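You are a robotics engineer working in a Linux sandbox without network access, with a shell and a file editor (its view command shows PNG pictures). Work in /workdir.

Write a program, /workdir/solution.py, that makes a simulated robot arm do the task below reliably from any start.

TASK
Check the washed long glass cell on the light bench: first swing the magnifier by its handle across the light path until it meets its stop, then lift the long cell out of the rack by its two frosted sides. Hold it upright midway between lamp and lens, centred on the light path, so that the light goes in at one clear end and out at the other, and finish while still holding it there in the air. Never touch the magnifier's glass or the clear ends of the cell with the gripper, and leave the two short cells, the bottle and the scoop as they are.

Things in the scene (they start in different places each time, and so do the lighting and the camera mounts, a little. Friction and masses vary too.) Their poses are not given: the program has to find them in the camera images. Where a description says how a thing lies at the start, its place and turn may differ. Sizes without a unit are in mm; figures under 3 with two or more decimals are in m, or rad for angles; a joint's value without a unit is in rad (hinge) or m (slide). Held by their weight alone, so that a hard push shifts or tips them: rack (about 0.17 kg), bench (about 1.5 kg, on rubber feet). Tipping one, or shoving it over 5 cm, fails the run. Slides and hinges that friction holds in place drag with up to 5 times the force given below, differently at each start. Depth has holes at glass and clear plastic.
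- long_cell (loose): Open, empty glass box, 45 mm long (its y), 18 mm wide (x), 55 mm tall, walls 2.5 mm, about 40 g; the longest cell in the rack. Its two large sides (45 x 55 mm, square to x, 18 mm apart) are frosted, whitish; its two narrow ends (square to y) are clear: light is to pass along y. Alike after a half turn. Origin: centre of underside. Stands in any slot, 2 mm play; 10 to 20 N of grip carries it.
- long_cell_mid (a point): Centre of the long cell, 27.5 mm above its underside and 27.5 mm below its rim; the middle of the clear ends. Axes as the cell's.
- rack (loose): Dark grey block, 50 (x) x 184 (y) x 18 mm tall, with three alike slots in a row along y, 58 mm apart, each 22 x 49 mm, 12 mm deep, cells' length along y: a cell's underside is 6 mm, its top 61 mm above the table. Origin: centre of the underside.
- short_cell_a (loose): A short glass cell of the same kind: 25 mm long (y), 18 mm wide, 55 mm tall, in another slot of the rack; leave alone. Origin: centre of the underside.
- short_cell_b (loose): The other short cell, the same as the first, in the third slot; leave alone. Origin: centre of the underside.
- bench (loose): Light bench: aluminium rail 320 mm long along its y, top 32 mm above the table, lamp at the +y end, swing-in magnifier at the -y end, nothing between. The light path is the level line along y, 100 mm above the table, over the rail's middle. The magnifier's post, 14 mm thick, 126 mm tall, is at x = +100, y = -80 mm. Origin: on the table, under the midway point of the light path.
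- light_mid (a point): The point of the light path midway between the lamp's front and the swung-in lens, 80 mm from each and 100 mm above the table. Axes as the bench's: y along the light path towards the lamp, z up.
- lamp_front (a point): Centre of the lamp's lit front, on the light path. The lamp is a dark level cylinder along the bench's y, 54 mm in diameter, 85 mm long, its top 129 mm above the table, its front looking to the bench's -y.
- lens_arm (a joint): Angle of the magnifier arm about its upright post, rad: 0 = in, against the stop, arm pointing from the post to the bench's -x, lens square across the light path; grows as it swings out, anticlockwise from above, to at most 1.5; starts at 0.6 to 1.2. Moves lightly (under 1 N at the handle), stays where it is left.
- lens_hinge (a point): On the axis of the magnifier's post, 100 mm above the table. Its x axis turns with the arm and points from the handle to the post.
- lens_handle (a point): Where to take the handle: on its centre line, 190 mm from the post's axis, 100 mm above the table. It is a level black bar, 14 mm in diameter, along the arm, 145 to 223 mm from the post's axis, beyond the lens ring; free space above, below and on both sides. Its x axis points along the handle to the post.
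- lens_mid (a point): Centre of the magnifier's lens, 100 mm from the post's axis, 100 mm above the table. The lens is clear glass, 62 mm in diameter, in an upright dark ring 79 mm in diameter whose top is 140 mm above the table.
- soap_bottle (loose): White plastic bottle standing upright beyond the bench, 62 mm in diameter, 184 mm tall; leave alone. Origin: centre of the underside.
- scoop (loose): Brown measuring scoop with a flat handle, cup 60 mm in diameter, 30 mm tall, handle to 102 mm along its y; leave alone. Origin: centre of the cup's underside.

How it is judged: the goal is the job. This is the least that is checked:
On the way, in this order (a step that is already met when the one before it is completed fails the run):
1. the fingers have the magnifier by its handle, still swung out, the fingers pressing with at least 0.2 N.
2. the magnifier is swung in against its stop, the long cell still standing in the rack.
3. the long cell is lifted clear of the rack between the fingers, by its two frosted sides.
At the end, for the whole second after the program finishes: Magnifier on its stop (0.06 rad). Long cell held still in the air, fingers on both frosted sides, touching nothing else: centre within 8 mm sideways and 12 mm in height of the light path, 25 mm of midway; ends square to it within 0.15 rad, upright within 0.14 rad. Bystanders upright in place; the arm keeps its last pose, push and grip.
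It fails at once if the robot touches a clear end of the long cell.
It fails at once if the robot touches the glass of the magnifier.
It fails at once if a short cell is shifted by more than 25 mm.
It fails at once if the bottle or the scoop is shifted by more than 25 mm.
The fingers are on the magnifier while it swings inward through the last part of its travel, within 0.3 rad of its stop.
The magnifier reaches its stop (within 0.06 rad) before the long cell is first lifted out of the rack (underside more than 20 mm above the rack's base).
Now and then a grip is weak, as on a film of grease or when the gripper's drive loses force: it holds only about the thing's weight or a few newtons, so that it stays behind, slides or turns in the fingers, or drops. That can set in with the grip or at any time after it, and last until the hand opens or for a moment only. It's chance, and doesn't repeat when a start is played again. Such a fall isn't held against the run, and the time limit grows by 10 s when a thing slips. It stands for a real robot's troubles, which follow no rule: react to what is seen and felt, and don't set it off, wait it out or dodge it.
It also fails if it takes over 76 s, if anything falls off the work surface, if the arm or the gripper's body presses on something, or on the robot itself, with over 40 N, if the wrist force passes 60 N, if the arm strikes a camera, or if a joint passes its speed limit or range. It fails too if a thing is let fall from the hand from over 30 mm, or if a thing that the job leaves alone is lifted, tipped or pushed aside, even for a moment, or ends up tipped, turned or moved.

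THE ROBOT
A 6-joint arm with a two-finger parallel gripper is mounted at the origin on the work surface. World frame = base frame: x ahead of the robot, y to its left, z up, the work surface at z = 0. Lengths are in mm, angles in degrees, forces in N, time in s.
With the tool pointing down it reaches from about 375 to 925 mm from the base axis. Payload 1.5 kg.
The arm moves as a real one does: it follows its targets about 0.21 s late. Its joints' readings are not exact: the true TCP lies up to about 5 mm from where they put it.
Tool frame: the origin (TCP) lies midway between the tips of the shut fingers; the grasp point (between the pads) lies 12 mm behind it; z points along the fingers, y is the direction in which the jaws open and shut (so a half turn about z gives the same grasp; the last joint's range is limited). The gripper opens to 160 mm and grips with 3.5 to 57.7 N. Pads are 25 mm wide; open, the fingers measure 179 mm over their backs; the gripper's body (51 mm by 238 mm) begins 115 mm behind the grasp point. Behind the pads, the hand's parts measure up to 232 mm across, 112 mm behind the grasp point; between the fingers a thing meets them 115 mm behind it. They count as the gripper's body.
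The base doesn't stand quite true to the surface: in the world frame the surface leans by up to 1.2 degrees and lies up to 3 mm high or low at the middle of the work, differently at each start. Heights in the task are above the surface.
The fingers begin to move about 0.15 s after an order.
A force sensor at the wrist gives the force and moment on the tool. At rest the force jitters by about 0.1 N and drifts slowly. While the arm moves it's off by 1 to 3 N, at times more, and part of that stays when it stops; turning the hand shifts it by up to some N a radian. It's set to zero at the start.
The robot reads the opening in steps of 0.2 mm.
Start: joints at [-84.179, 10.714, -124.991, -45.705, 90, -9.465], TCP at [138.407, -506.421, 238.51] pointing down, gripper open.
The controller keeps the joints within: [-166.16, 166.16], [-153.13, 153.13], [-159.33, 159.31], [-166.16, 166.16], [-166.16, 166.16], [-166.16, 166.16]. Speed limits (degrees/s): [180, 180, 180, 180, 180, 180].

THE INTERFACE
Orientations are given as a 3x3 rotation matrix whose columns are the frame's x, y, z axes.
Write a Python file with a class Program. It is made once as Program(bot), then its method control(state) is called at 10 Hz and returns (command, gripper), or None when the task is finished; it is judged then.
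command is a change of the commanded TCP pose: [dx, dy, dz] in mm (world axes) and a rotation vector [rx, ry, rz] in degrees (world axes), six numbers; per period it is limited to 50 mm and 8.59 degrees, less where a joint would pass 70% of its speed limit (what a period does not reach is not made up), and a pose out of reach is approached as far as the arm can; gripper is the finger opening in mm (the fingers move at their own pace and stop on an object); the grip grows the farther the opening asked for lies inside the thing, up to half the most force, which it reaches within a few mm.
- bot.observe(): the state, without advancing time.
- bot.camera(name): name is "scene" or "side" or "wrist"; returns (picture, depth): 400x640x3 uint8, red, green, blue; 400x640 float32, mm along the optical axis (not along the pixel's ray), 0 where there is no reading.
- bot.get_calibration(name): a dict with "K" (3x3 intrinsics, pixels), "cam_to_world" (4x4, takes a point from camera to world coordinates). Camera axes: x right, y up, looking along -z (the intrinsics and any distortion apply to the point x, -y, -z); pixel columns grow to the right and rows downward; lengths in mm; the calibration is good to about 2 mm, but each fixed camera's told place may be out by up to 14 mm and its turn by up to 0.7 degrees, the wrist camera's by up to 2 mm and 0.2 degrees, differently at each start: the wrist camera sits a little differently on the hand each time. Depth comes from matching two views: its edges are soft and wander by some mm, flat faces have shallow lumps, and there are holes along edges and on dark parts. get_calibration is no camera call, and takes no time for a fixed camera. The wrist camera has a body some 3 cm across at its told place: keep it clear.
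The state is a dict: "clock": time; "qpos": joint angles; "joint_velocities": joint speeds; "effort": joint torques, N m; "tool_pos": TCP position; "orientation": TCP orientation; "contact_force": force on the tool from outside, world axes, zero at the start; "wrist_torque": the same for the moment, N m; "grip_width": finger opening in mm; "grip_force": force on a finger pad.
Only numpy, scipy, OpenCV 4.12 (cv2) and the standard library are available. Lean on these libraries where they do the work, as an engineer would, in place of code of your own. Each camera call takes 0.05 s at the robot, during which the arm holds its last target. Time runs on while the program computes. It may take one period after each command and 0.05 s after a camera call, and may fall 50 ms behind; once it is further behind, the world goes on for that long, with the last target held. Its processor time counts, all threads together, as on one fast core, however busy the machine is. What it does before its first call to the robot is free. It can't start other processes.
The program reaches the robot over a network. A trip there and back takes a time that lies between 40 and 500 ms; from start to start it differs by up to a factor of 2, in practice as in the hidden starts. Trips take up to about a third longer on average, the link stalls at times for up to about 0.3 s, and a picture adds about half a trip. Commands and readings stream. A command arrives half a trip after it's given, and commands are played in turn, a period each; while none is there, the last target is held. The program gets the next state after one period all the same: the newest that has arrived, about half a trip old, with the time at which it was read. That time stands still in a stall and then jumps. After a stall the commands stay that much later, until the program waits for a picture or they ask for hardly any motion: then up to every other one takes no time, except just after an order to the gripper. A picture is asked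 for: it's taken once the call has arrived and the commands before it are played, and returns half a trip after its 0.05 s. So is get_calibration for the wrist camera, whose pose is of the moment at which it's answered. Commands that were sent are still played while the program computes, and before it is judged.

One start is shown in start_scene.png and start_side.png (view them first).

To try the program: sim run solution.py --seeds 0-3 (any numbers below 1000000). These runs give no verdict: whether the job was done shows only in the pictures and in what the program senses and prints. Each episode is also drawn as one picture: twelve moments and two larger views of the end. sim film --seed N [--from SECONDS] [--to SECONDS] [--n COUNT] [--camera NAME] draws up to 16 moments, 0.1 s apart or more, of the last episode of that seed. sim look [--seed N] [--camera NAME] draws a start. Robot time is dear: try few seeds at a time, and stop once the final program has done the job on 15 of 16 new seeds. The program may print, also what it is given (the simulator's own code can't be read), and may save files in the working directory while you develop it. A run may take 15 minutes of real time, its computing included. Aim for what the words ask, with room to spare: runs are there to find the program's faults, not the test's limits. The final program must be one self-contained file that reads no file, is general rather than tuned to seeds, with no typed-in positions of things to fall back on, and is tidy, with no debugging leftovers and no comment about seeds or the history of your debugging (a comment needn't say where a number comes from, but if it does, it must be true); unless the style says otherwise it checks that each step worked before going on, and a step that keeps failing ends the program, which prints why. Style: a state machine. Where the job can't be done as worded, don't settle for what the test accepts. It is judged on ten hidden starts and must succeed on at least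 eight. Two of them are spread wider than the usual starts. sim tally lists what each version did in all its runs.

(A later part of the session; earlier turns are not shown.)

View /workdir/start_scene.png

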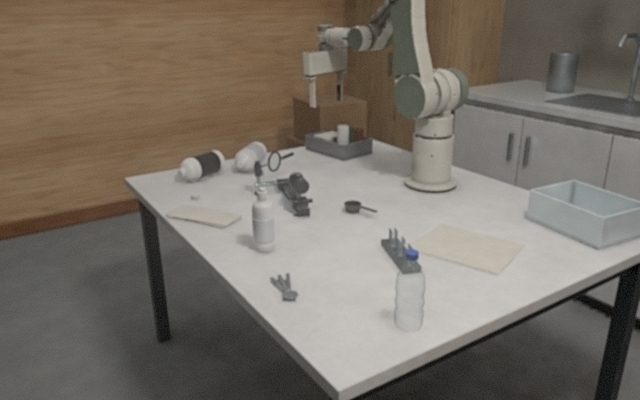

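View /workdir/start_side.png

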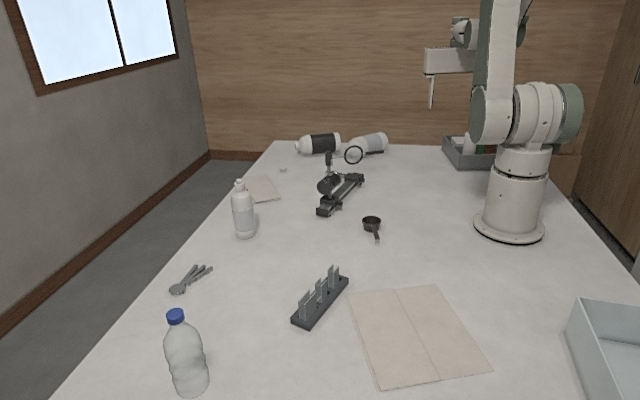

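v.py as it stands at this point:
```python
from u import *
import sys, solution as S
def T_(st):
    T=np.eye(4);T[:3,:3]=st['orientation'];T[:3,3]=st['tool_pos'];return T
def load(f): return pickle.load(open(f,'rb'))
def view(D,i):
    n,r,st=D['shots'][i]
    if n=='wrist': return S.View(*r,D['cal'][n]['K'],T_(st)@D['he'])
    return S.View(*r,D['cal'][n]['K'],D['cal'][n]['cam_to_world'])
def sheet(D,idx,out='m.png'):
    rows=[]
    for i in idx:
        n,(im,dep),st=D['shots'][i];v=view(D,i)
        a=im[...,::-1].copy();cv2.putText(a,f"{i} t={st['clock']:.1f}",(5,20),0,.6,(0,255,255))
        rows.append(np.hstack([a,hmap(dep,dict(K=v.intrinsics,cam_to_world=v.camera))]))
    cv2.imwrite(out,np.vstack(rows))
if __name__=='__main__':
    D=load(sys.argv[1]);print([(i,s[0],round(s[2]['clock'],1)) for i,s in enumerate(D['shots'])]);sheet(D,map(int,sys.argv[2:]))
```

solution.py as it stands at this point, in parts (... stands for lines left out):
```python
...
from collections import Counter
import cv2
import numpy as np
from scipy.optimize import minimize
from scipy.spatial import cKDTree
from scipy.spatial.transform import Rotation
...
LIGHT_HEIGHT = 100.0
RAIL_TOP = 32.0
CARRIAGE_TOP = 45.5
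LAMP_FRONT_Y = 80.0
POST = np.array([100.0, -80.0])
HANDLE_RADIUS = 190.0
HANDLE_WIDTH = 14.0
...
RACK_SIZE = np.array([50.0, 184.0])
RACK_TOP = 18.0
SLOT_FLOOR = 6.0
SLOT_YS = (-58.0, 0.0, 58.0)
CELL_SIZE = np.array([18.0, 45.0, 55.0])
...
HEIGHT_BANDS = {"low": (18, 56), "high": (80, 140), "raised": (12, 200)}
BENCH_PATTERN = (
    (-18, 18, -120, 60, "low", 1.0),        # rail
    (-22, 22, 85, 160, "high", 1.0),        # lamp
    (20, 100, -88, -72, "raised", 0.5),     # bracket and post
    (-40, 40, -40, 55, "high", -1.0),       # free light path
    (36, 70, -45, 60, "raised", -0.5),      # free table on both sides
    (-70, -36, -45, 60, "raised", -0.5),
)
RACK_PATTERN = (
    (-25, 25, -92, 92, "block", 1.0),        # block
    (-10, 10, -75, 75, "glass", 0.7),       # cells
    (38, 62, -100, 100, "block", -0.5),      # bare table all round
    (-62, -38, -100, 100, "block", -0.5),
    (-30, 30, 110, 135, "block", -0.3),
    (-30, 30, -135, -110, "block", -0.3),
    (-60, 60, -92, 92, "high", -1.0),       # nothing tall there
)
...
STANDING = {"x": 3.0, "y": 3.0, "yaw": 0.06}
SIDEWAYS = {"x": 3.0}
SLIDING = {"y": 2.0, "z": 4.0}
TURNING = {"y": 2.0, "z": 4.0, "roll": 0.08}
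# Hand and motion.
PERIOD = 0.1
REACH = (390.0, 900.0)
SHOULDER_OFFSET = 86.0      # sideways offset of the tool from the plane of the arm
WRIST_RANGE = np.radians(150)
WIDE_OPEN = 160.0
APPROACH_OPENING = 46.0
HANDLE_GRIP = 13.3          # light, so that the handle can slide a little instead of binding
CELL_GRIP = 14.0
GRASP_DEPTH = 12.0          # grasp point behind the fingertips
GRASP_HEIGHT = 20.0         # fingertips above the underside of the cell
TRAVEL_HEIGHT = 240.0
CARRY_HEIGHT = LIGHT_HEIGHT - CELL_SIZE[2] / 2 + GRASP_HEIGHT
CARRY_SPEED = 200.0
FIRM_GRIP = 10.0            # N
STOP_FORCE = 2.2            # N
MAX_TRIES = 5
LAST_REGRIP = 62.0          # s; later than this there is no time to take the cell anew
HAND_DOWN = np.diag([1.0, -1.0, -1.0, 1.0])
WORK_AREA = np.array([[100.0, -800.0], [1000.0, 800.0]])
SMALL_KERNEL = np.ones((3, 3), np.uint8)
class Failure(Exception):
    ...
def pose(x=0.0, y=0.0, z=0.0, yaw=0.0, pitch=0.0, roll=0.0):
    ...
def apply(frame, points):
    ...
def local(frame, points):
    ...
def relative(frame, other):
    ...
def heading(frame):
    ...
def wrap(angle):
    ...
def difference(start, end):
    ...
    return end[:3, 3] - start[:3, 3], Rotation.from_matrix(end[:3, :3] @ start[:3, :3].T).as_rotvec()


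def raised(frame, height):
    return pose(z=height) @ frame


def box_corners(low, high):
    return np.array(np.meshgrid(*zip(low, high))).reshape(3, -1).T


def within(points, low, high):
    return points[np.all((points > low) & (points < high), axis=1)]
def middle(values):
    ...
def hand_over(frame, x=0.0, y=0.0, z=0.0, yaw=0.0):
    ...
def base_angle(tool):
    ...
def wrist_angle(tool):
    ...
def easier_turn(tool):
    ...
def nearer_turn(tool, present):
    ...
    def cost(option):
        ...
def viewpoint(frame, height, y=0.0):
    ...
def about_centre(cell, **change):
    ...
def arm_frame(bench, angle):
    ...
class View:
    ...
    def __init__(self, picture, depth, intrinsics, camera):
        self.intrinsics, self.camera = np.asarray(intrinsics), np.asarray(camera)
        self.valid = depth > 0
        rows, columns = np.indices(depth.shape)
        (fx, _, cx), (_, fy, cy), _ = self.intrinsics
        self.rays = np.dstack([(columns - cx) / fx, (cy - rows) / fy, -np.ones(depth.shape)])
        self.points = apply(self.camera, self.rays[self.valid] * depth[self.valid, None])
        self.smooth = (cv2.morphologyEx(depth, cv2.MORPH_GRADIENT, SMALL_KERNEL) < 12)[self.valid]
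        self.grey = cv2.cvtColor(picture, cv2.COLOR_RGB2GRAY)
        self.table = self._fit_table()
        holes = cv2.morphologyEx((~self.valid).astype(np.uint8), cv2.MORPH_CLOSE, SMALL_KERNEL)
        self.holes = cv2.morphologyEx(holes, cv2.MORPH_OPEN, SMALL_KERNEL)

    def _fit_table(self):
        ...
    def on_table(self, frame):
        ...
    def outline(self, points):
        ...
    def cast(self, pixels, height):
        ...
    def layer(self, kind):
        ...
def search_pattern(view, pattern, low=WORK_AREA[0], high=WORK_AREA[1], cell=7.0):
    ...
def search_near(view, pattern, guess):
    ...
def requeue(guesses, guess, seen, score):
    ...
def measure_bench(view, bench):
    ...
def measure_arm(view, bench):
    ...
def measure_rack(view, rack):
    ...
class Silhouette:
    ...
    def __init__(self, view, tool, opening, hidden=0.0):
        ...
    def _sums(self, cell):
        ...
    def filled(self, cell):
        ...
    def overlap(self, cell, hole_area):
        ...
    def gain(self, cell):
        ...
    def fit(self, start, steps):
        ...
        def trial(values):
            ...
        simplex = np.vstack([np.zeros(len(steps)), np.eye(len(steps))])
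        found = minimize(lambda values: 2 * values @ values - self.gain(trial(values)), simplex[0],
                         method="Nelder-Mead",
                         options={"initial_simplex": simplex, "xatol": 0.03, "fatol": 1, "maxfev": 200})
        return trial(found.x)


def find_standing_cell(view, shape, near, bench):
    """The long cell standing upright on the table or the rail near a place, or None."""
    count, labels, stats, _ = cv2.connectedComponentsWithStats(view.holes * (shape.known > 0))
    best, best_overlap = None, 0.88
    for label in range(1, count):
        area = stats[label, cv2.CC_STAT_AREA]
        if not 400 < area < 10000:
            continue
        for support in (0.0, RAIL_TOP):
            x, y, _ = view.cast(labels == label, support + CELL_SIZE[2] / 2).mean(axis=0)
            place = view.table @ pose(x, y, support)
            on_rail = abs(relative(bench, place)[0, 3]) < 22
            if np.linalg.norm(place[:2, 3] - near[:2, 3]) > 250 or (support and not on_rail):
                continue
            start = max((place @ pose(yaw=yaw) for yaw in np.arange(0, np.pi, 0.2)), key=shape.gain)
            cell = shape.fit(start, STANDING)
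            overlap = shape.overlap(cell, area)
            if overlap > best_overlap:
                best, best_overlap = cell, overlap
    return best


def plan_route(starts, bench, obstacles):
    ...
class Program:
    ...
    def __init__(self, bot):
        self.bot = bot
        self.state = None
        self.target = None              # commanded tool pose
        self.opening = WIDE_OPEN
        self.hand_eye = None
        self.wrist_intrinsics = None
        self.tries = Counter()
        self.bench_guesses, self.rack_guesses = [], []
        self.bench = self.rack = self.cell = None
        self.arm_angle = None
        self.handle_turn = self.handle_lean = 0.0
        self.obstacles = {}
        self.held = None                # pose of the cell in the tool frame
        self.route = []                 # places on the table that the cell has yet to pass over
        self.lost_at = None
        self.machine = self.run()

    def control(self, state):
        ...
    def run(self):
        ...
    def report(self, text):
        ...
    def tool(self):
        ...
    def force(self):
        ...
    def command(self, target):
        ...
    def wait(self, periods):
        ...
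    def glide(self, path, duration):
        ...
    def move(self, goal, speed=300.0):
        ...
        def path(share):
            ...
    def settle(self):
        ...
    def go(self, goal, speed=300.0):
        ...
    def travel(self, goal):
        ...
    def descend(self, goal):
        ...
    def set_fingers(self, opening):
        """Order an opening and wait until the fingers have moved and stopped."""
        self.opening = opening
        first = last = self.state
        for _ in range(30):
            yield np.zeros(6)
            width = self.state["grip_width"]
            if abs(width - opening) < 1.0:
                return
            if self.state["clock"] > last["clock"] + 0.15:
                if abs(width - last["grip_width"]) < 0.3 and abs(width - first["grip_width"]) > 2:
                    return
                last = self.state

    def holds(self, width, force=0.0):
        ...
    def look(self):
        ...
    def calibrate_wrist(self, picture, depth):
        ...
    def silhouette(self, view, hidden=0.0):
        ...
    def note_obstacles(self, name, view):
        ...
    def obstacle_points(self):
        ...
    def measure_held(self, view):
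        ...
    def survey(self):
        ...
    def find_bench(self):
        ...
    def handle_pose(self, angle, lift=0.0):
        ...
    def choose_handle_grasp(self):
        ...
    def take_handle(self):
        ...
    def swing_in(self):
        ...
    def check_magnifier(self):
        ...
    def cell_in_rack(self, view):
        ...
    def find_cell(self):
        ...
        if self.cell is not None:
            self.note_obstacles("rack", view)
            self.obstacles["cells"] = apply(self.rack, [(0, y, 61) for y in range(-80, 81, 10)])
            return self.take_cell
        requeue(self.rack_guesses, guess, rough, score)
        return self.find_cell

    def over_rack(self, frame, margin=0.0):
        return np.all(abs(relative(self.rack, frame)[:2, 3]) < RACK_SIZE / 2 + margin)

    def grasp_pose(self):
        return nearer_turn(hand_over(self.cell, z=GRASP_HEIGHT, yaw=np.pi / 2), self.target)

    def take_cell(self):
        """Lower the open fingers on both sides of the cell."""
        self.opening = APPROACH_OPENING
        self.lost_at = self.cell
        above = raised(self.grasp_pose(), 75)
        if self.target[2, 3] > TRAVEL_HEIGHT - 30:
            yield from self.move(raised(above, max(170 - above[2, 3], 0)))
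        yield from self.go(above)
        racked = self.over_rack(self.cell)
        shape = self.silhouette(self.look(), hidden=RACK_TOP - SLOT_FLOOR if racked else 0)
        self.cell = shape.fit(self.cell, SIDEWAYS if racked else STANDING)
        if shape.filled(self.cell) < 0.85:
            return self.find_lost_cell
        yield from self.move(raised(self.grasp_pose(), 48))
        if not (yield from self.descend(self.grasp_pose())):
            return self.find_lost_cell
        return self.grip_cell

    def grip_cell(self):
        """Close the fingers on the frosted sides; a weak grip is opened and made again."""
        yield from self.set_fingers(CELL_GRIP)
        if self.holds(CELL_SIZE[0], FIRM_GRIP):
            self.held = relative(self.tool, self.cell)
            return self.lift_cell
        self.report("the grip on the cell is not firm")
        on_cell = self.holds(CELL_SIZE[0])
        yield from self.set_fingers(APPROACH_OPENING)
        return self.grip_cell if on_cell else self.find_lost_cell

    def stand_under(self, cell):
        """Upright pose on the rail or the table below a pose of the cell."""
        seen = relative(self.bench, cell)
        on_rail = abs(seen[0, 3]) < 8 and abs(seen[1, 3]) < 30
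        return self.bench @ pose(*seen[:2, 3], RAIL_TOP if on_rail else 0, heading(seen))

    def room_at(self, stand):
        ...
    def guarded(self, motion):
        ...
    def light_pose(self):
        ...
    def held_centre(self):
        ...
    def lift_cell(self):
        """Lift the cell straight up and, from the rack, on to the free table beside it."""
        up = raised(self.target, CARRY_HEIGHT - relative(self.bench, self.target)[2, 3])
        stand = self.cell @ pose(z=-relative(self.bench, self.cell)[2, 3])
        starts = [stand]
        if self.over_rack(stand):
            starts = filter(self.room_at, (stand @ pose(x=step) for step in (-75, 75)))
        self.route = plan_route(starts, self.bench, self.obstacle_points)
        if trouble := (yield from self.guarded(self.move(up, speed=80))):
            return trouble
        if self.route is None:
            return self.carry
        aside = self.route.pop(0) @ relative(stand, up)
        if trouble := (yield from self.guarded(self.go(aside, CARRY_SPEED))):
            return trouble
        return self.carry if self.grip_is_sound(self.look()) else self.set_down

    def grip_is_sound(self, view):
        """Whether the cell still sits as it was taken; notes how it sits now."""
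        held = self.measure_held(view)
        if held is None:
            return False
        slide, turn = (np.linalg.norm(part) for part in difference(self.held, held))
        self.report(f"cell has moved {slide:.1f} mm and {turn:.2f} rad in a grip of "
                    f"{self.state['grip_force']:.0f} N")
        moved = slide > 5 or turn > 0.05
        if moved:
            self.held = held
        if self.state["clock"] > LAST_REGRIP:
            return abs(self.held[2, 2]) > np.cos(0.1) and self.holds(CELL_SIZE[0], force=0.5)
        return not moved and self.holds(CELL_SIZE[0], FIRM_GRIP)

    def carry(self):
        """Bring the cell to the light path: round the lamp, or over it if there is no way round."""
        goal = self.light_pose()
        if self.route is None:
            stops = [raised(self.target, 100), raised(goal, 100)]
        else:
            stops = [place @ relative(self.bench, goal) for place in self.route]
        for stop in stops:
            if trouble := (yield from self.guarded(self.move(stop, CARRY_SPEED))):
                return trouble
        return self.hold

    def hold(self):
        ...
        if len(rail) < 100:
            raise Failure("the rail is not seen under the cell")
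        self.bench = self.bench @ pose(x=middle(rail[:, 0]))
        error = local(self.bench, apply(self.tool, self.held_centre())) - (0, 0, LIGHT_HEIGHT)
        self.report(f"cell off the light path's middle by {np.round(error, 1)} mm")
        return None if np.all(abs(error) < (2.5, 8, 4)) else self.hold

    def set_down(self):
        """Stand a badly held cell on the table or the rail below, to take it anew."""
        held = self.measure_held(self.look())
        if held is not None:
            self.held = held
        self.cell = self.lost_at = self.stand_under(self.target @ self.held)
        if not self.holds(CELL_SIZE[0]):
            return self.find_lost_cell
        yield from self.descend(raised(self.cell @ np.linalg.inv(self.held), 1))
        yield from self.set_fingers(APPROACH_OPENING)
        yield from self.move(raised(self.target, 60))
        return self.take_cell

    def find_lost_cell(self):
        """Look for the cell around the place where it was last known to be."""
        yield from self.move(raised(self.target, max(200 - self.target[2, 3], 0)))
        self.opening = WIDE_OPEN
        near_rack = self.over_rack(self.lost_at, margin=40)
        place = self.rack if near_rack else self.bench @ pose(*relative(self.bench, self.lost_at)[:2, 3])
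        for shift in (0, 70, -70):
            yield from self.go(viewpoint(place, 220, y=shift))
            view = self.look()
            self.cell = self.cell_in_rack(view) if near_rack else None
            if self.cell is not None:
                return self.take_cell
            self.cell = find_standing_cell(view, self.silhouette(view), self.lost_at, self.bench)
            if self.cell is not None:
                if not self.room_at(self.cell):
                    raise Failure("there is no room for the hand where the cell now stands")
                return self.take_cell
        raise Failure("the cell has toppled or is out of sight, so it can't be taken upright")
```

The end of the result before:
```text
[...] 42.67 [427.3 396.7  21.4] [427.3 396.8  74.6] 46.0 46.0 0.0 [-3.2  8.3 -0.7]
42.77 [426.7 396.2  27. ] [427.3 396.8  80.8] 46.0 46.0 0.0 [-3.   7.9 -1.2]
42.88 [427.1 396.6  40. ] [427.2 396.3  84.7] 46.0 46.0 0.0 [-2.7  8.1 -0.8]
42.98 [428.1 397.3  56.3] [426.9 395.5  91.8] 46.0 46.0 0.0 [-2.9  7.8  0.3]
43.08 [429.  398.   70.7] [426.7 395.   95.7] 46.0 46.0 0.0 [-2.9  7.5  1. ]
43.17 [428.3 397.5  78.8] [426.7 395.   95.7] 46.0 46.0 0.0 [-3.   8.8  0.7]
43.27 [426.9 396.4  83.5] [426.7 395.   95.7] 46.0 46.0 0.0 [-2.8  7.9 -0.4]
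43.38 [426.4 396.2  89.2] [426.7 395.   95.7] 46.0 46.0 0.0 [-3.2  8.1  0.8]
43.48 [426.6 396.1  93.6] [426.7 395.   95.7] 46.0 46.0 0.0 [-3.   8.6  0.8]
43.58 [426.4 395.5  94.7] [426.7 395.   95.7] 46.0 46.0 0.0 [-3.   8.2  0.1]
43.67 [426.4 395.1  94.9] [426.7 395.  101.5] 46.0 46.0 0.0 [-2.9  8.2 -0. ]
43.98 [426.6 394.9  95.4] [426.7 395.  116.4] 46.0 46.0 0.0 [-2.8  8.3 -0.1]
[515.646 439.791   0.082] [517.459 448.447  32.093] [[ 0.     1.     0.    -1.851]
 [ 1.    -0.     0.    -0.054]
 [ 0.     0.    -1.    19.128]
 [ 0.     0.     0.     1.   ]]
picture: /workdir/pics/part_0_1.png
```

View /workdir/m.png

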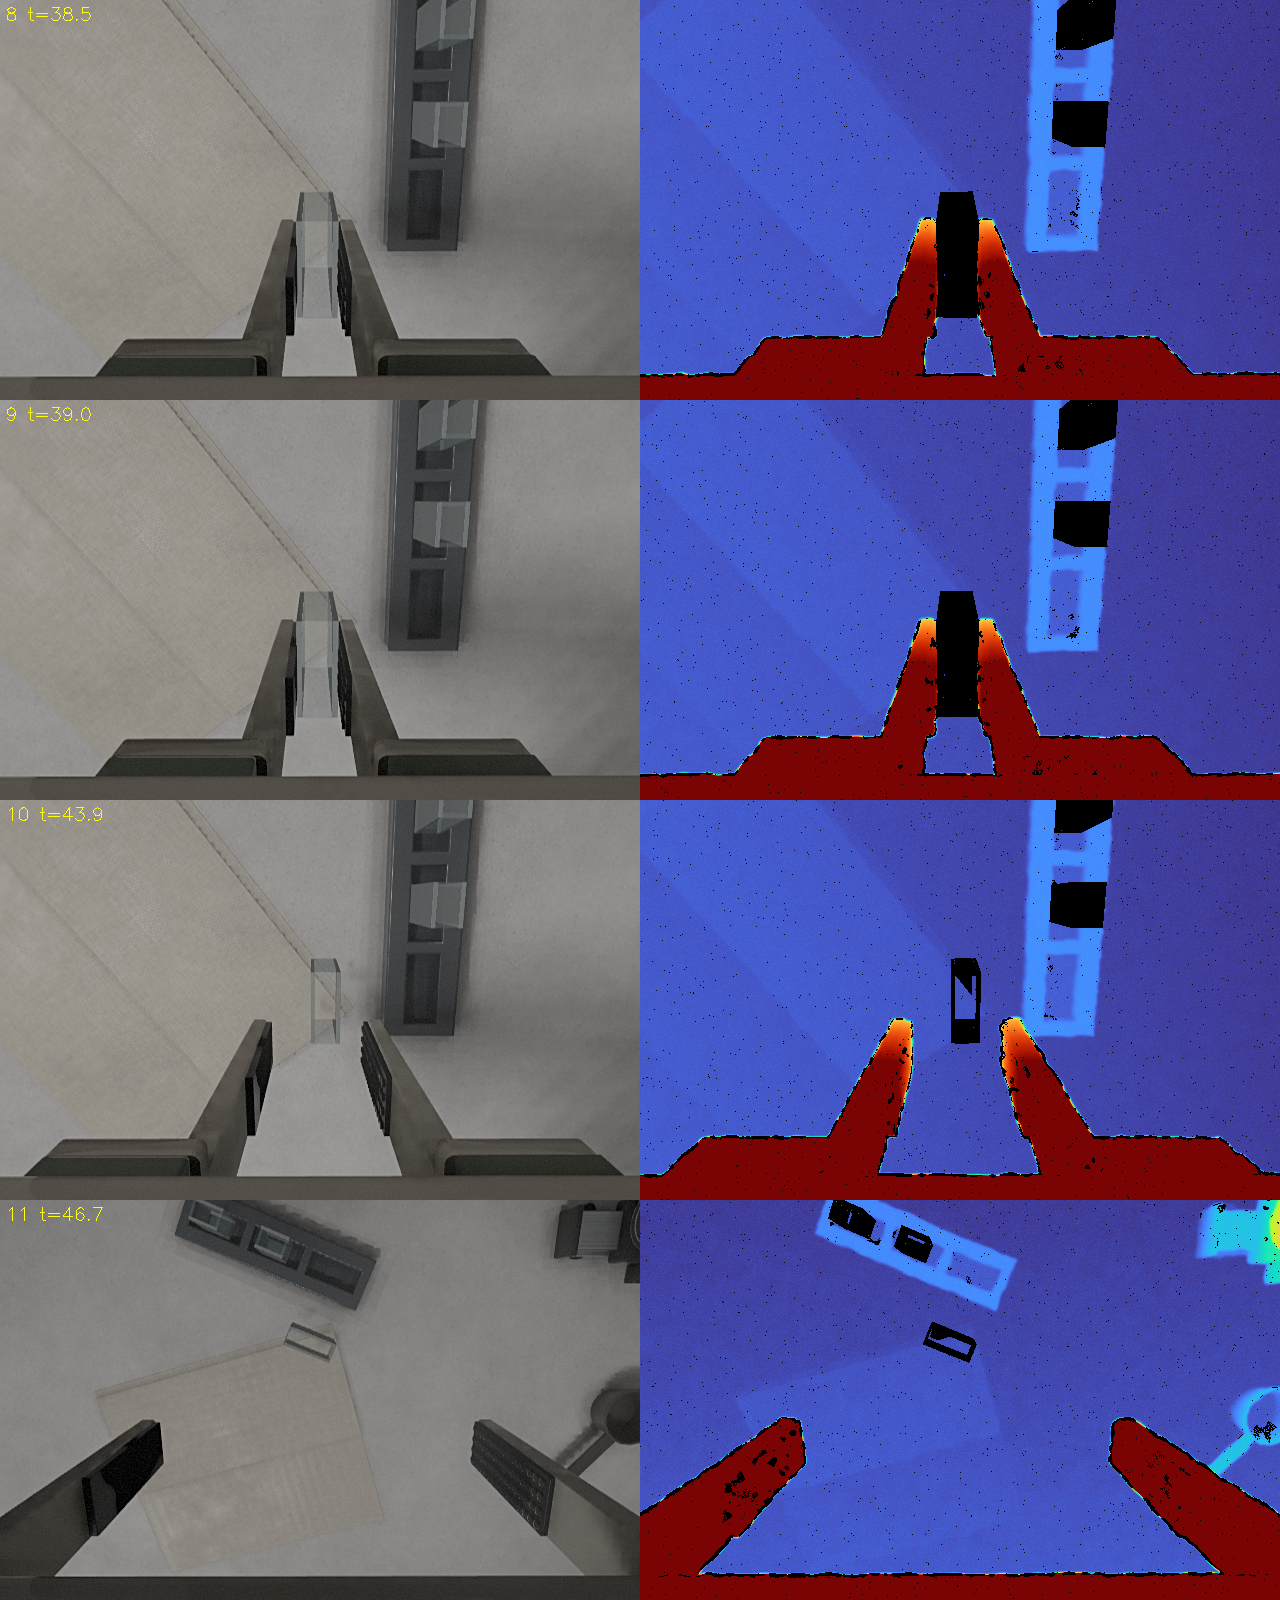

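```bash
cd /workdir; python3 - <<'E'
from v import *
D=load('d/r_1799224114.67.pkl')
for i in (6,8,9,10,11):
    v=view(D,i);P=v.points[v.smooth];L=S.local(v.table,P)
    for c in ((427,397),(380,420),(440,330),(600,400)):
        m=(np.linalg.norm(P[:,:2]-c,axis=1)<12)&(L[:,2]<15)
        print(i,c,m.sum(),m.any() and np.percentile(P[m,2],[10,50,90]).round(1),'table',S.apply(v.table,[*c,0])[2].round(1),'benchplane',(-S.local(D['bench'],[*c,0])[2]).round(1))
v=view(D,9);st=D['shots'][9][2];sh=S.Silhouette(v,T_(st),17.8);print(sh.filled(T_(st)@D['held']))
E
```

```text
6 (427, 397) 364 [2.2 3.8 5.1] table 1.8 benchplane 0.7
6 (380, 420) 340 [4.  5.1 6.2] table 2.7 benchplane 1.4
6 (440, 330) 396 [0.2 1.2 2.2] table 1.5 benchplane 0.6
6 (600, 400) 491 [-2.5 -1.4 -0.3] table -1.5 benchplane -2.3
8 (427, 397) 0 False table 2.9 benchplane 0.7
8 (380, 420) 807 [4.7 5.5 6.4] table 3.9 benchplane 1.4
8 (440, 330) 2 [1.7 2.2 2.7] table 2.6 benchplane 0.6
8 (600, 400) 895 [-1.5 -0.5  0.4] table -0.4 benchplane -2.3
9 (427, 397) 11 [2.2 2.9 3.6] table 3.0 benchplane 0.7
9 (380, 420) 775 [4.7 5.7 6.6] table 3.9 benchplane 1.4
9 (440, 330) 0 False table 2.6 benchplane 0.6
9 (600, 400) 864 [-1.5 -0.5  0.4] table -0.3 benchplane -2.3
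10 (427, 397) 452 [4.2 5.  5.9] table 3.1 benchplane 0.7
10 (380, 420) 793 [4.9 5.8 6.6] table 4.0 benchplane 1.4
10 (440, 330) 345 [1.6 2.3 3.2] table 2.7 benchplane 0.6
10 (600, 400) 904 [-1.3 -0.4  0.6] table -0.1 benchplane -2.3
11 (427, 397) 160 [3.1 4.6 5.8] table 1.7 benchplane 0.7
11 (380, 420) 403 [4.1 5.2 6.3] table 2.6 benchplane 1.4
11 (440, 330) 424 [0.4 1.4 2.4] table 1.6 benchplane 0.6
11 (600, 400) 0 False table -1.4 benchplane -2.3
0.9974522855796418
```

```bash
cd /workdir; python3 - <<'E'
s=open('solution.py').read()
def rep(a,b):
    global s
    assert s.count(a)==1,a
    s=s.replace(a,b)
rep("HANDLE_GRIP = 13.3 ","HANDLE_GRIP = 13.6 ")
rep('''        holes = cv2.morphologyEx((~self.valid).astype(np.uint8), cv2.MORPH_CLOSE, SMALL_KERNEL)
        self.holes = cv2.morphologyEx(holes, cv2.MORPH_OPEN, SMALL_KERNEL)
''','''        self.holes = self._find_holes()

    def _find_holes(self):
        """Patches without depth, with what shows through an open cell filled in and specks removed."""
        holes = cv2.morphologyEx((~self.valid).astype(np.uint8), cv2.MORPH_CLOSE, SMALL_KERNEL)
        _, labels, stats, _ = cv2.connectedComponentsWithStats(1 - holes, connectivity=4)
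        holes[(stats[:, cv2.CC_STAT_AREA] < 1800)[labels]] = 1
        return cv2.morphologyEx(holes, cv2.MORPH_OPEN, SMALL_KERNEL)
''')
rep("def find_standing_cell(view, shape, near, bench):","def find_standing_cell(view, shape, near, bench, rack):")
rep('''            on_rail = abs(relative(bench, place)[0, 3]) < 22
            if np.linalg.norm(place[:2, 3] - near[:2, 3]) > 250 or (support and not on_rail):
                continue
''','''            if (np.linalg.norm(place[:2, 3] - near[:2, 3]) > 250 or over(rack, place, RACK_SIZE / 2)
                    or (support and not over(bench, place, (22, 70)))):
                continue
''')
rep("self.lost_at, self.bench)\n","self.lost_at, self.bench, self.rack)\n")
rep('''def box_corners(''','''def over(frame, other, half_size):
    """Whether a pose lies over a rectangle centred on a frame."""
    return bool(np.all(abs(relative(frame, other)[:2, 3]) < half_size))


def box_corners(''')
rep('''    def over_rack(self, frame, margin=0.0):
        return np.all(abs(relative(self.rack, frame)[:2, 3]) < RACK_SIZE / 2 + margin)

''','')
rep("self.over_rack(self.cell)","over(self.rack, self.cell, RACK_SIZE / 2)")
rep("self.over_rack(stand)","over(self.rack, stand, RACK_SIZE / 2)")
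rep("self.over_rack(self.lost_at, margin=40)","over(self.rack, self.lost_at, RACK_SIZE / 2 + 70)")
rep('''        on_rail = abs(seen[0, 3]) < 8 and abs(seen[1, 3]) < 30
        return self.bench @ pose(*seen[:2, 3], RAIL_TOP if on_rail else 0, heading(seen))''','''        return self.bench @ pose(*seen[:2, 3], RAIL_TOP if over(self.bench, cell, (8, 30)) else 0, heading(seen))''')
rep('''            if abs(width - opening) < 1.0:
                return
            if self.state["clock"] > last["clock"] + 0.15:
                if abs(width - last["grip_width"]) < 0.3 and abs(width - first["grip_width"]) > 2:
                    return
''','''            if self.state["clock"] > last["clock"] + 0.15:
                under_way = abs(width - first["grip_width"]) > 2 or abs(width - opening) < 1
                if under_way and abs(width - last["grip_width"]) < 0.3:
                    return
''')
a=s.index('    def grip_is_sound');b=s.index('    def carry(')
s=s[:a]+'''    def grip_is_sound(self, view):
        """Whether the cell is firmly held and still sits as it was taken; notes any slip."""
        held = self.measure_held(view)
        if held is None:
            self.report("the cell is not seen between the fingers")
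            return False
        slide, turn = (np.linalg.norm(part) for part in difference(self.held, held))
        self.report(f"cell is {slide:.1f} mm and {turn:.2f} rad from its place in a grip of "
                    f"{self.state['grip_force']:.0f} N")
        if slide > 5 or turn > 0.05:
            self.held, self.slipped = held, True
        if self.state["clock"] > LAST_REGRIP:
            return abs(self.held[2, 2]) > np.cos(0.1) and self.holds(CELL_SIZE[0], force=0.5)
        return not self.slipped and self.holds(CELL_SIZE[0], FIRM_GRIP)

'''+s[b:]
a=s.index('    def set_down(');b=s.index('    def find_lost_cell')
s=s[:a]+'''    def set_down(self):
        """Lower a badly held cell; unless the grip proves sound, stand it there to take it anew."""
        stand = self.lost_at = self.stand_under(self.target @ self.held)
        yield from self.descend(raised(stand @ np.linalg.inv(self.held), 25))
        view = self.look()
        self.cell = view.on_table(stand) @ pose(z=relative(self.bench, stand)[2, 3])
        if not self.holds(CELL_SIZE[0]):
            return self.find_lost_cell
        if self.grip_is_sound(view):
            return self.lift_cell
        yield from self.descend(raised(self.cell @ np.linalg.inv(self.held), 2))
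        yield from self.set_fingers(APPROACH_OPENING)
        yield from self.move(raised(self.target, 60))
        return self.take_cell

'''+s[b:]
rep("            self.held = relative(self.tool, self.cell)\n","            self.held, self.slipped = relative(self.tool, self.cell), False\n")
rep("        self.route = []  ","        self.slipped = False\n        self.route = []  ")
open('solution.py','w').write(s)
E
python3 - <<'E'
from v import *
D=load('d/r_1799224114.67.pkl')
lost=S.pose(427,397)
for i in (10,11,12,13):
    v=view(D,i);st=D['shots'][i][2];sh=S.Silhouette(v,T_(st),st['grip_width']);c=S.find_standing_cell(v,sh,lost,D['bench'],D['rack'])
    print(i,None if c is None else (c[:3,3],S.heading(c),sh.filled(c)))
for f in ['d/r_1799223806.35.pkl','d/r_1799223834.66.pkl']:
  D=load(f)
  for i in (8,9,10):
    v=view(D,i);st=D['shots'][i][2];sh=S.Silhouette(v,T_(st),st['grip_width']);print(S.find_standing_cell(v,sh,D['bench'],D['bench'],D['rack']))
class B(S.Program):
    def __init__(s): pass
for f in sorted(glob.glob('d/r_*'))[2:21]:
    D=load(f);p=B();p.held=D['held'];p.rack=D['rack'];p.state=D['shots'][5][2];sh=p.silhouette(view(D,5),12)
    o=[round(sh.filled(sh.fit(p.rack@S.pose(y=y,z=6),S.STANDING)),2) for y in S.SLOT_YS]
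    p.state=D['shots'][-1][2];H=p.measure_held(view(D,-1));print(o,None if H is None else (H-p.held)[:3,3])
E
sed -n '/^class Program/,$p' solution.py
```

```text
10 (array([431.959, 398.38 ,   3.008]), np.float64(2.8328740542748045), 0.981357233046966)
11 (array([431.009, 400.105,   1.655]), np.float64(2.832136048640122), 0.9826610229996431)
12 (array([431.185, 400.126,   1.654]), np.float64(2.8326885186590407), 0.9790578650511803)
13 (array([431.072, 400.07 ,   1.661]), np.float64(2.8385410342872994), 0.9794148600294674)
None
None
None
None
None
None
[0.61, 0.99, 0.64] [-1.224  0.    -1.103]
[0.66, 1.0, 0.65] [-1.956  0.001 -2.433]
[0.62, 0.56, 0.99] [-1.919  0.    -0.021]
[0.64, 0.55, 1.0] [ 0.346  0.    -0.466]
[0.63, 0.99, 0.65] [-1.425  0.    -0.177]
[0.62, 0.58, 1.0] [-1.232  0.001 -1.178]
[0.63, 0.6, 1.0] [ 0.584 -0.001 -1.908]
[0.66, 0.56, 1.0] None
[0.64, 0.99, 0.62] [ 0.542  0.    -1.796]
[0.69, 0.99, 0.64] None
[0.68, 0.56, 0.99] [-2.271  0.     1.484]
[1.0, 0.63, 0.63] [ 0.902 -0.    -0.715]
[0.65, 0.99, 0.65] [-0.88  -0.     0.074]
[0.62, 0.56, 1.0] [-0.829  0.     0.022]
[1.0, 0.56, 0.64] [-1.166  0.    -0.285]
[0.63, 0.56, 1.0] [-1.929  0.    -0.017]
[0.62, 0.55, 0.99] [-0.234 -0.    -0.375]
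[0.62, 0.55, 1.0] [-0.403 -0.    -0.142]
[0.99, 0.63, 0.64] [ 0.759 -0.     0.647]
class Program:
    """State machine. Each state is a generator that yields commands and returns the next state."""

    def __init__(self, bot):
        self.bot = bot
        self.state = None
        self.target = None              # commanded tool pose
        self.opening = WIDE_OPEN
        self.hand_eye = None
        self.wrist_intrinsics = None
        self.tries = Counter()
        self.bench_guesses, self.rack_guesses = [], []
        self.bench = self.rack = self.cell = None
        self.arm_angle = None
        self.handle_turn = self.handle_lean = 0.0
        self.obstacles = {}
        self.held = None                # pose of the cell in the tool frame
        self.slipped = False
        self.route = []                 # places on the table that the cell has yet to pass over
        self.lost_at = None
        self.machine = self.run()

    def control(self, state):
        self.state = state
        command = next(self.machine, None)
        return None if command is None else (command, self.opening)

    def run(self):
        self.target = self.tool
        step = self.survey
        try:
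            while step is not None:
                self.tries[step.__name__] += 1
                if self.tries[step.__name__] > MAX_TRIES:
                    raise Failure(f"step '{step.__name__}' keeps failing")
                self.report(step.__name__)
                step = yield from step()
            self.report("done: the long cell is held in the light path")
        except Failure as reason:
            self.report(f"giving up: {reason}")

    def report(self, text):
        print(f"{self.state['clock']:5.1f} s  {text}")

    # ------------------------------------------------------------------------ motion

    @property
    def tool(self):
        result = np.eye(4)
        result[:3, :3], result[:3, 3] = self.state["orientation"], self.state["tool_pos"]
        return result

    @property
    def force(self):
        return np.asarray(self.state["contact_force"])

    def command(self, target):
        shift, turn = difference(self.target, target)
        self.target = target
        return np.r_[shift, np.degrees(turn)]

    def wait(self, periods):
        for _ in range(periods):
            yield np.zeros(6)

    def glide(self, path, duration):
        """Follow path(0..1) with a smooth start and end."""
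        for t in np.linspace(0, 1, max(int(np.ceil(duration / PERIOD)), 3) + 1)[1:]:
            yield self.command(path(t * t * (3 - 2 * t)))

    def move(self, goal, speed=300.0):
        """Straight move; the hand turns the way that keeps the last joint in its range."""
        start = self.target
        shift, _ = difference(start, goal)
        yaw = wrap(base_angle(goal) - base_angle(start)) - (wrist_angle(goal) - wrist_angle(start))
        _, tilt = difference(pose(yaw=yaw) @ start, goal)

        def path(share):
            result = pose(yaw=share * yaw) @ start
            result[:3, :3] = Rotation.from_rotvec(share * tilt).as_matrix() @ result[:3, :3]
            result[:3, 3] = start[:3, 3] + share * shift
            return result

        distance = np.linalg.norm(shift)
        yield from self.glide(path, max(distance / speed, np.sqrt(distance / 250),
                                        np.hypot(yaw, np.linalg.norm(tilt)) / 0.9))

    def settle(self):
        """Wait until the arm rests; returns whether it rests at its target."""
        began = self.state["clock"]
        for _ in range(30):
            shift, turn = difference(self.tool, self.target)
            if np.abs(self.state["joint_velocities"]).max() < 0.8:
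                if np.linalg.norm(shift) < 1.2 and np.linalg.norm(turn) < 0.005:
                    return True
                if self.state["clock"] > began + 1.5:
                    break
            yield np.zeros(6)
        return False

    def go(self, goal, speed=300.0):
        """Move through free space and come to rest at the goal."""
        for _ in range(3):
            yield from self.move(goal, speed)
            if (yield from self.settle()):
                return
            self.target = self.tool
        raise Failure(f"the arm does not reach {np.round(goal[:3, 3])}")

    def travel(self, goal):
        """Go to a pose by way of a height that clears everything on the table."""
        if self.target[2, 3] < TRAVEL_HEIGHT - 30:
            yield from self.move(raised(self.target, TRAVEL_HEIGHT - self.target[2, 3]))
        if goal[2, 3] < TRAVEL_HEIGHT - 30:
            yield from self.move(raised(goal, TRAVEL_HEIGHT - goal[2, 3]))
        yield from self.go(goal)

    def descend(self, goal):
        """Lower the hand; stops and returns False if it meets something."""
        rest = self.force[2]
        for command in self.move(goal, speed=70.0):
            yield command
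            if self.force[2] - rest > 7:
                yield self.command(self.tool)
                break
        else:
            yield from self.settle()
            if self.force[2] - rest < 5:
                return True
        self.report("the hand met something on its way down")
        return False

    def set_fingers(self, opening):
        """Order an opening and wait until the fingers have moved and stopped."""
        self.opening = opening
        first = last = self.state
        for _ in range(30):
            yield np.zeros(6)
            width = self.state["grip_width"]
            if self.state["clock"] > last["clock"] + 0.15:
                under_way = abs(width - first["grip_width"]) > 2 or abs(width - opening) < 1
                if under_way and abs(width - last["grip_width"]) < 0.3:
                    return
                last = self.state

    def holds(self, width, force=0.0):
        return abs(self.state["grip_width"] - width) < 1.8 and self.state["grip_force"] >= force

    # ------------------------------------------------------------------------ looking

    def look(self):
        """Wrist picture, taken with the arm at rest."""
        picture, depth = self.bot.camera("wrist")
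        self.state = self.bot.observe()
        if self.hand_eye is None:
            self.calibrate_wrist(picture, depth)
        return View(picture, depth, self.wrist_intrinsics, self.tool @ self.hand_eye)

    def calibrate_wrist(self, picture, depth):
        """Take the told camera mount and correct it sideways so that the open pads lie evenly."""
        told = self.bot.get_calibration("wrist")
        self.wrist_intrinsics = told["K"]
        self.hand_eye = relative(self.tool, np.asarray(told["cam_to_world"]))
        seen = local(self.tool, View(picture, depth, told["K"], told["cam_to_world"]).points)
        pads = [within(seen * (1, side, 1), (-7, 70, -35), (7, 90, -8))[:, 1] for side in (1, -1)]
        if min(map(len, pads)) > 50:
            error = (np.median(pads[0]) - np.median(pads[1])) / 2
            self.hand_eye[1, 3] -= np.clip(error, -3, 3)

    def silhouette(self, view, hidden=0.0):
        return Silhouette(view, self.tool, self.state["grip_width"], hidden)

    def note_obstacles(self, name, view):
        """Remember the things that stand on the table in a wrist picture."""
        points = view.points[view.smooth][::3]
        points = points[local(self.tool, points)[:, 2] > 45]
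        self.obstacles[name] = points[local(view.table, points)[:, 2] > 10]

    @property
    def obstacle_points(self):
        return np.vstack(list(self.obstacles.values()))

    def measure_held(self, view):
        """Pose of the cell in the tool frame, or None if it isn't seen in the fingers."""
        shape = self.silhouette(view)
        taken = self.tool @ self.held
        cell = max((shape.fit(taken @ pose(z=-slide), SLIDING) for slide in (0, 12, 24)), key=shape.gain)
        turned = max((shape.fit(about_centre(cell, roll=roll), TURNING) for roll in (-0.4, 0, 0.4)),
                     key=shape.gain)
        if shape.gain(turned) > shape.gain(cell) + 50:
            cell = turned
        return relative(self.tool, cell) if shape.filled(cell) > 0.85 else None

    # ------------------------------------------------------------------------ states

    def survey(self):
        """Rough places of the bench, the rack and tall things, from both fixed cameras."""
        benches, racks = [], []
        for name in ("side", "scene"):
            told = self.bot.get_calibration(name)
            view = View(*self.bot.camera(name), told["K"], told["cam_to_world"])
            benches.append(search_pattern(view, BENCH_PATTERN))
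            racks.append(search_pattern(view, RACK_PATTERN))
            self.obstacles[name] = within(view.points[view.smooth], (*WORK_AREA[0], 165), (*WORK_AREA[1], 215))
        self.bench_guesses, self.rack_guesses = (
            [place for score, place in sorted(found, key=lambda item: -item[0]) if score > 0.15]
            for found in (benches, racks))
        yield from self.wait(1)
        return self.find_bench if self.bench_guesses and self.rack_guesses else self.survey

    def find_bench(self):
        """Measure the bench and the magnifier's angle from above."""
        guess = self.bench_guesses.pop(0)
        self.opening = WIDE_OPEN
        yield from self.travel(viewpoint(guess, 330, y=-35))
        view = self.look()
        score, rough = search_near(view, BENCH_PATTERN, guess)
        self.bench = measure_bench(view, rough)
        self.arm_angle = None if self.bench is None else measure_arm(view, self.bench)
        if self.arm_angle is not None:
            return self.take_handle
        requeue(self.bench_guesses, guess, rough, score)
        return self.find_bench

    def handle_pose(self, angle, lift=0.0):
        handle = arm_frame(self.bench, angle) @ pose(-HANDLE_RADIUS, 0, LIGHT_HEIGHT + lift)
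        return hand_over(handle @ pose(pitch=self.handle_lean), z=-GRASP_DEPTH, yaw=self.handle_turn)

    def choose_handle_grasp(self):
        """Turn the hand to suit the last joint, and lean it where the handle passes close to the base."""
        self.handle_turn = self.handle_lean = 0.0
        swing = [self.handle_pose(angle) for angle in np.linspace(0, self.arm_angle, 8)]
        if max(abs(wrist_angle(tool)) for tool in swing) > WRIST_RANGE:
            self.handle_turn = np.pi
        nearest = min(np.linalg.norm(tool[:2, 3]) for tool in swing)
        self.handle_lean = np.clip((REACH[0] + 15 - nearest) / 220, 0, 0.4)

    def take_handle(self):
        """Close the fingers on the handle from above."""
        self.choose_handle_grasp()
        self.opening = APPROACH_OPENING
        yield from self.travel(self.handle_pose(self.arm_angle, lift=125))
        self.arm_angle = measure_arm(self.look(), self.bench)
        if self.arm_angle is None:
            self.bench_guesses.insert(0, self.bench)
            return self.find_bench
        yield from self.move(self.handle_pose(self.arm_angle, lift=35))
        if (yield from self.descend(self.handle_pose(self.arm_angle))):
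            yield from self.set_fingers(HANDLE_GRIP)
            if self.holds(HANDLE_WIDTH, force=1.0):
                return self.swing_in
            self.report("the fingers have no hold on the handle")
            yield from self.set_fingers(APPROACH_OPENING)
        return self.take_handle

    def swing_in(self):
        """Lead the handle round the post, then creep on until the stop is felt."""
        start, near = self.arm_angle, min(self.arm_angle, 0.03)
        rest = self.force
        for command in self.glide(lambda share: self.handle_pose(start + share * (near - start)),
                                  (start - near) / 0.4):
            yield command
            if np.linalg.norm(self.force - rest) > 30:
                raise Failure("the magnifier is blocked")
        yield from self.settle()
        outward = -self.bench[:3, 1]
        drag = self.force @ outward
        for angle in np.arange(near, -0.035, -0.003):
            yield self.command(self.handle_pose(angle))
            if angle < 0.015 and self.force @ outward - drag > STOP_FORCE:
                break
        yield from self.wait(3)
        self.report(f"force on the stop {self.force @ outward - drag:.1f} N")
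        yield from self.set_fingers(APPROACH_OPENING)
        return self.check_magnifier

    def check_magnifier(self):
        """Confirm that the magnifier is in, and measure the bench again in case it has shifted."""
        yield from self.move(raised(self.target, 80))
        self.opening = WIDE_OPEN
        yield from self.go(viewpoint(self.bench, 330, y=-35))
        view = self.look()
        bench = measure_bench(view, self.bench)
        angle = None if bench is None else measure_arm(view, bench)
        if angle is None:
            return self.check_magnifier
        self.report(f"magnifier at {angle:.3f} rad")
        self.bench, self.arm_angle = bench, angle
        self.note_obstacles("bench", view)
        return self.find_cell if angle < 0.025 else self.take_handle

    def cell_in_rack(self, view):
        """The long cell in one of the slots, told from the short ones by its outline, or None."""
        shape = self.silhouette(view, hidden=RACK_TOP - SLOT_FLOOR)
        cells = [shape.fit(self.rack @ pose(y=y, z=SLOT_FLOOR), STANDING) for y in SLOT_YS]
        shares = [shape.filled(cell) for cell in cells]
        second, best = np.sort(shares)[-2:]
        return cells[np.argmax(shares)] if best > 0.9 and best - second > 0.1 else None

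    def find_cell(self):
        """Measure the rack and the long cell in it."""
        guess = self.rack_guesses.pop(0)
        self.opening = WIDE_OPEN
        yield from self.travel(viewpoint(guess, 220))
        view = self.look()
        score, rough = search_near(view, RACK_PATTERN, guess)
        self.rack = measure_rack(view, rough)
        self.cell = self.cell_in_rack(view) if score > 0.5 else None
        if self.cell is not None:
            self.note_obstacles("rack", view)
            self.obstacles["cells"] = apply(self.rack, [(0, y, 61) for y in range(-80, 81, 10)])
            return self.take_cell
        requeue(self.rack_guesses, guess, rough, score)
        return self.find_cell

    def grasp_pose(self):
        return nearer_turn(hand_over(self.cell, z=GRASP_HEIGHT, yaw=np.pi / 2), self.target)

    def take_cell(self):
        """Lower the open fingers on both sides of the cell."""
        self.opening = APPROACH_OPENING
        self.lost_at = self.cell
        above = raised(self.grasp_pose(), 75)
        if self.target[2, 3] > TRAVEL_HEIGHT - 30:
            yield from self.move(raised(above, max(170 - above[2, 3], 0)))
        yield from self.go(above)
        racked = over(self.rack, self.cell, RACK_SIZE / 2)
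        shape = self.silhouette(self.look(), hidden=RACK_TOP - SLOT_FLOOR if racked else 0)
        self.cell = shape.fit(self.cell, SIDEWAYS if racked else STANDING)
        if shape.filled(self.cell) < 0.85:
            return self.find_lost_cell
        yield from self.move(raised(self.grasp_pose(), 48))
        if not (yield from self.descend(self.grasp_pose())):
            return self.find_lost_cell
        return self.grip_cell

    def grip_cell(self):
        """Close the fingers on the frosted sides; a weak grip is opened and made again."""
        yield from self.set_fingers(CELL_GRIP)
        if self.holds(CELL_SIZE[0], FIRM_GRIP):
            self.held, self.slipped = relative(self.tool, self.cell), False
            return self.lift_cell
        self.report("the grip on the cell is not firm")
        on_cell = self.holds(CELL_SIZE[0])
        yield from self.set_fingers(APPROACH_OPENING)
        return self.grip_cell if on_cell else self.find_lost_cell

    def stand_under(self, cell):
        """Upright pose on the rail or the table below a pose of the cell."""
        seen = relative(self.bench, cell)
        return self.bench @ pose(*seen[:2, 3], RAIL_TOP if over(self.bench, cell, (8, 30)) else 0, heading(seen))

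    def room_at(self, stand):
        """Whether the cell, the open fingers and the gripper's body fit at a place."""
        seen = local(stand, self.obstacle_points)
        return (len(within(seen, (-38, -28, 8), (38, 28, 300))) < 3
                and len(within(seen, (-135, -40, 138), (135, 40, 300))) < 3)

    def guarded(self, motion):
        """Play a motion with the cell in the hand; on trouble, returns the state that deals with it."""
        for command in motion:
            yield command
            if not self.holds(CELL_SIZE[0]):
                self.report("the cell has slipped out of the fingers")
                self.lost_at = self.tool @ self.held
                return self.find_lost_cell
            if (not self.holds(CELL_SIZE[0], FIRM_GRIP) and self.state["clock"] < LAST_REGRIP
                    and self.room_at(self.stand_under(self.target @ self.held))):
                self.report("the grip has gone weak")
                return self.set_down
        return None

    def light_pose(self):
        """Tool pose that puts the middle of the held cell on the middle of the light path."""
        tool = nearer_turn(hand_over(self.bench, z=LIGHT_HEIGHT, yaw=np.pi / 2), self.target)
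        return tool @ pose(*-self.held_centre())

    def held_centre(self):
        """Centre of the cell in the tool frame; the fingers centre it between them."""
        return apply(self.held, (0, 0, CELL_SIZE[2] / 2)) * (1, 0, 1)

    def lift_cell(self):
        """Lift the cell straight up and, from the rack, on to the free table beside it."""
        up = raised(self.target, CARRY_HEIGHT - relative(self.bench, self.target)[2, 3])
        stand = self.cell @ pose(z=-relative(self.bench, self.cell)[2, 3])
        starts = [stand]
        if over(self.rack, stand, RACK_SIZE / 2):
            starts = filter(self.room_at, (stand @ pose(x=step) for step in (-75, 75)))
        self.route = plan_route(starts, self.bench, self.obstacle_points)
        if trouble := (yield from self.guarded(self.move(up, speed=80))):
            return trouble
        if self.route is None:
            return self.carry
        aside = self.route.pop(0) @ relative(stand, up)
        if trouble := (yield from self.guarded(self.go(aside, CARRY_SPEED))):
            return trouble
        return self.carry if self.grip_is_sound(self.look()) else self.set_down

    def grip_is_sound(self, view):
        """Whether the cell is firmly held and still sits as it was taken; notes any slip."""
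        held = self.measure_held(view)
        if held is None:
            self.report("the cell is not seen between the fingers")
            return False
        slide, turn = (np.linalg.norm(part) for part in difference(self.held, held))
        self.report(f"cell is {slide:.1f} mm and {turn:.2f} rad from its place in a grip of "
                    f"{self.state['grip_force']:.0f} N")
        if slide > 5 or turn > 0.05:
            self.held, self.slipped = held, True
        if self.state["clock"] > LAST_REGRIP:
            return abs(self.held[2, 2]) > np.cos(0.1) and self.holds(CELL_SIZE[0], force=0.5)
        return not self.slipped and self.holds(CELL_SIZE[0], FIRM_GRIP)

    def carry(self):
        """Bring the cell to the light path: round the lamp, or over it if there is no way round."""
        goal = self.light_pose()
        if self.route is None:
            stops = [raised(self.target, 100), raised(goal, 100)]
        else:
            stops = [place @ relative(self.bench, goal) for place in self.route]
        for stop in stops:
            if trouble := (yield from self.guarded(self.move(stop, CARRY_SPEED))):
                return trouble
        return self.hold

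    def hold(self):
        """Come to rest on the light path and check the cell's place against the rail below it."""
        if trouble := (yield from self.guarded(self.go(self.light_pose(), CARRY_SPEED))):
            return trouble
        view = self.look()
        if not self.grip_is_sound(view):
            return self.set_down
        self.bench = view.on_table(self.bench)
        rail = within(local(self.bench, view.points), (-27, -55, RAIL_TOP - 4), (27, 60, RAIL_TOP + 4))
        rail = rail[local(self.tool, apply(self.bench, rail))[:, 0] > 25]
        if len(rail) < 100:
            raise Failure("the rail is not seen under the cell")
        self.bench = self.bench @ pose(x=middle(rail[:, 0]))
        error = local(self.bench, apply(self.tool, self.held_centre())) - (0, 0, LIGHT_HEIGHT)
        self.report(f"cell off the light path's middle by {np.round(error, 1)} mm")
        return None if np.all(abs(error) < (2.5, 8, 4)) else self.hold

    def set_down(self):
        """Lower a badly held cell; unless the grip proves sound, stand it there to take it anew."""
        stand = self.lost_at = self.stand_under(self.target @ self.held)
        yield from self.descend(raised(stand @ np.linalg.inv(self.held), 25))
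        view = self.look()
        self.cell = view.on_table(stand) @ pose(z=relative(self.bench, stand)[2, 3])
        if not self.holds(CELL_SIZE[0]):
            return self.find_lost_cell
        if self.grip_is_sound(view):
            return self.lift_cell
        yield from self.descend(raised(self.cell @ np.linalg.inv(self.held), 2))
        yield from self.set_fingers(APPROACH_OPENING)
        yield from self.move(raised(self.target, 60))
        return self.take_cell

    def find_lost_cell(self):
        """Look for the cell around the place where it was last known to be."""
        yield from self.move(raised(self.target, max(200 - self.target[2, 3], 0)))
        self.opening = WIDE_OPEN
        near_rack = over(self.rack, self.lost_at, RACK_SIZE / 2 + 70)
        place = self.rack if near_rack else self.bench @ pose(*relative(self.bench, self.lost_at)[:2, 3])
        for shift in (0, 70, -70):
            yield from self.go(viewpoint(place, 220, y=shift))
            view = self.look()
            self.cell = self.cell_in_rack(view) if near_rack else None
            if self.cell is not None:
                return self.take_cell
            self.cell = find_standing_cell(view, self.silhouette(view), self.lost_at, self.bench, self.rack)
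            if self.cell is not None:
                if not self.room_at(self.cell):
                    raise Failure("there is no room for the hand where the cell now stands")
                return self.take_cell
        raise Failure("the cell has toppled or is out of sight, so it can't be taken upright")
```

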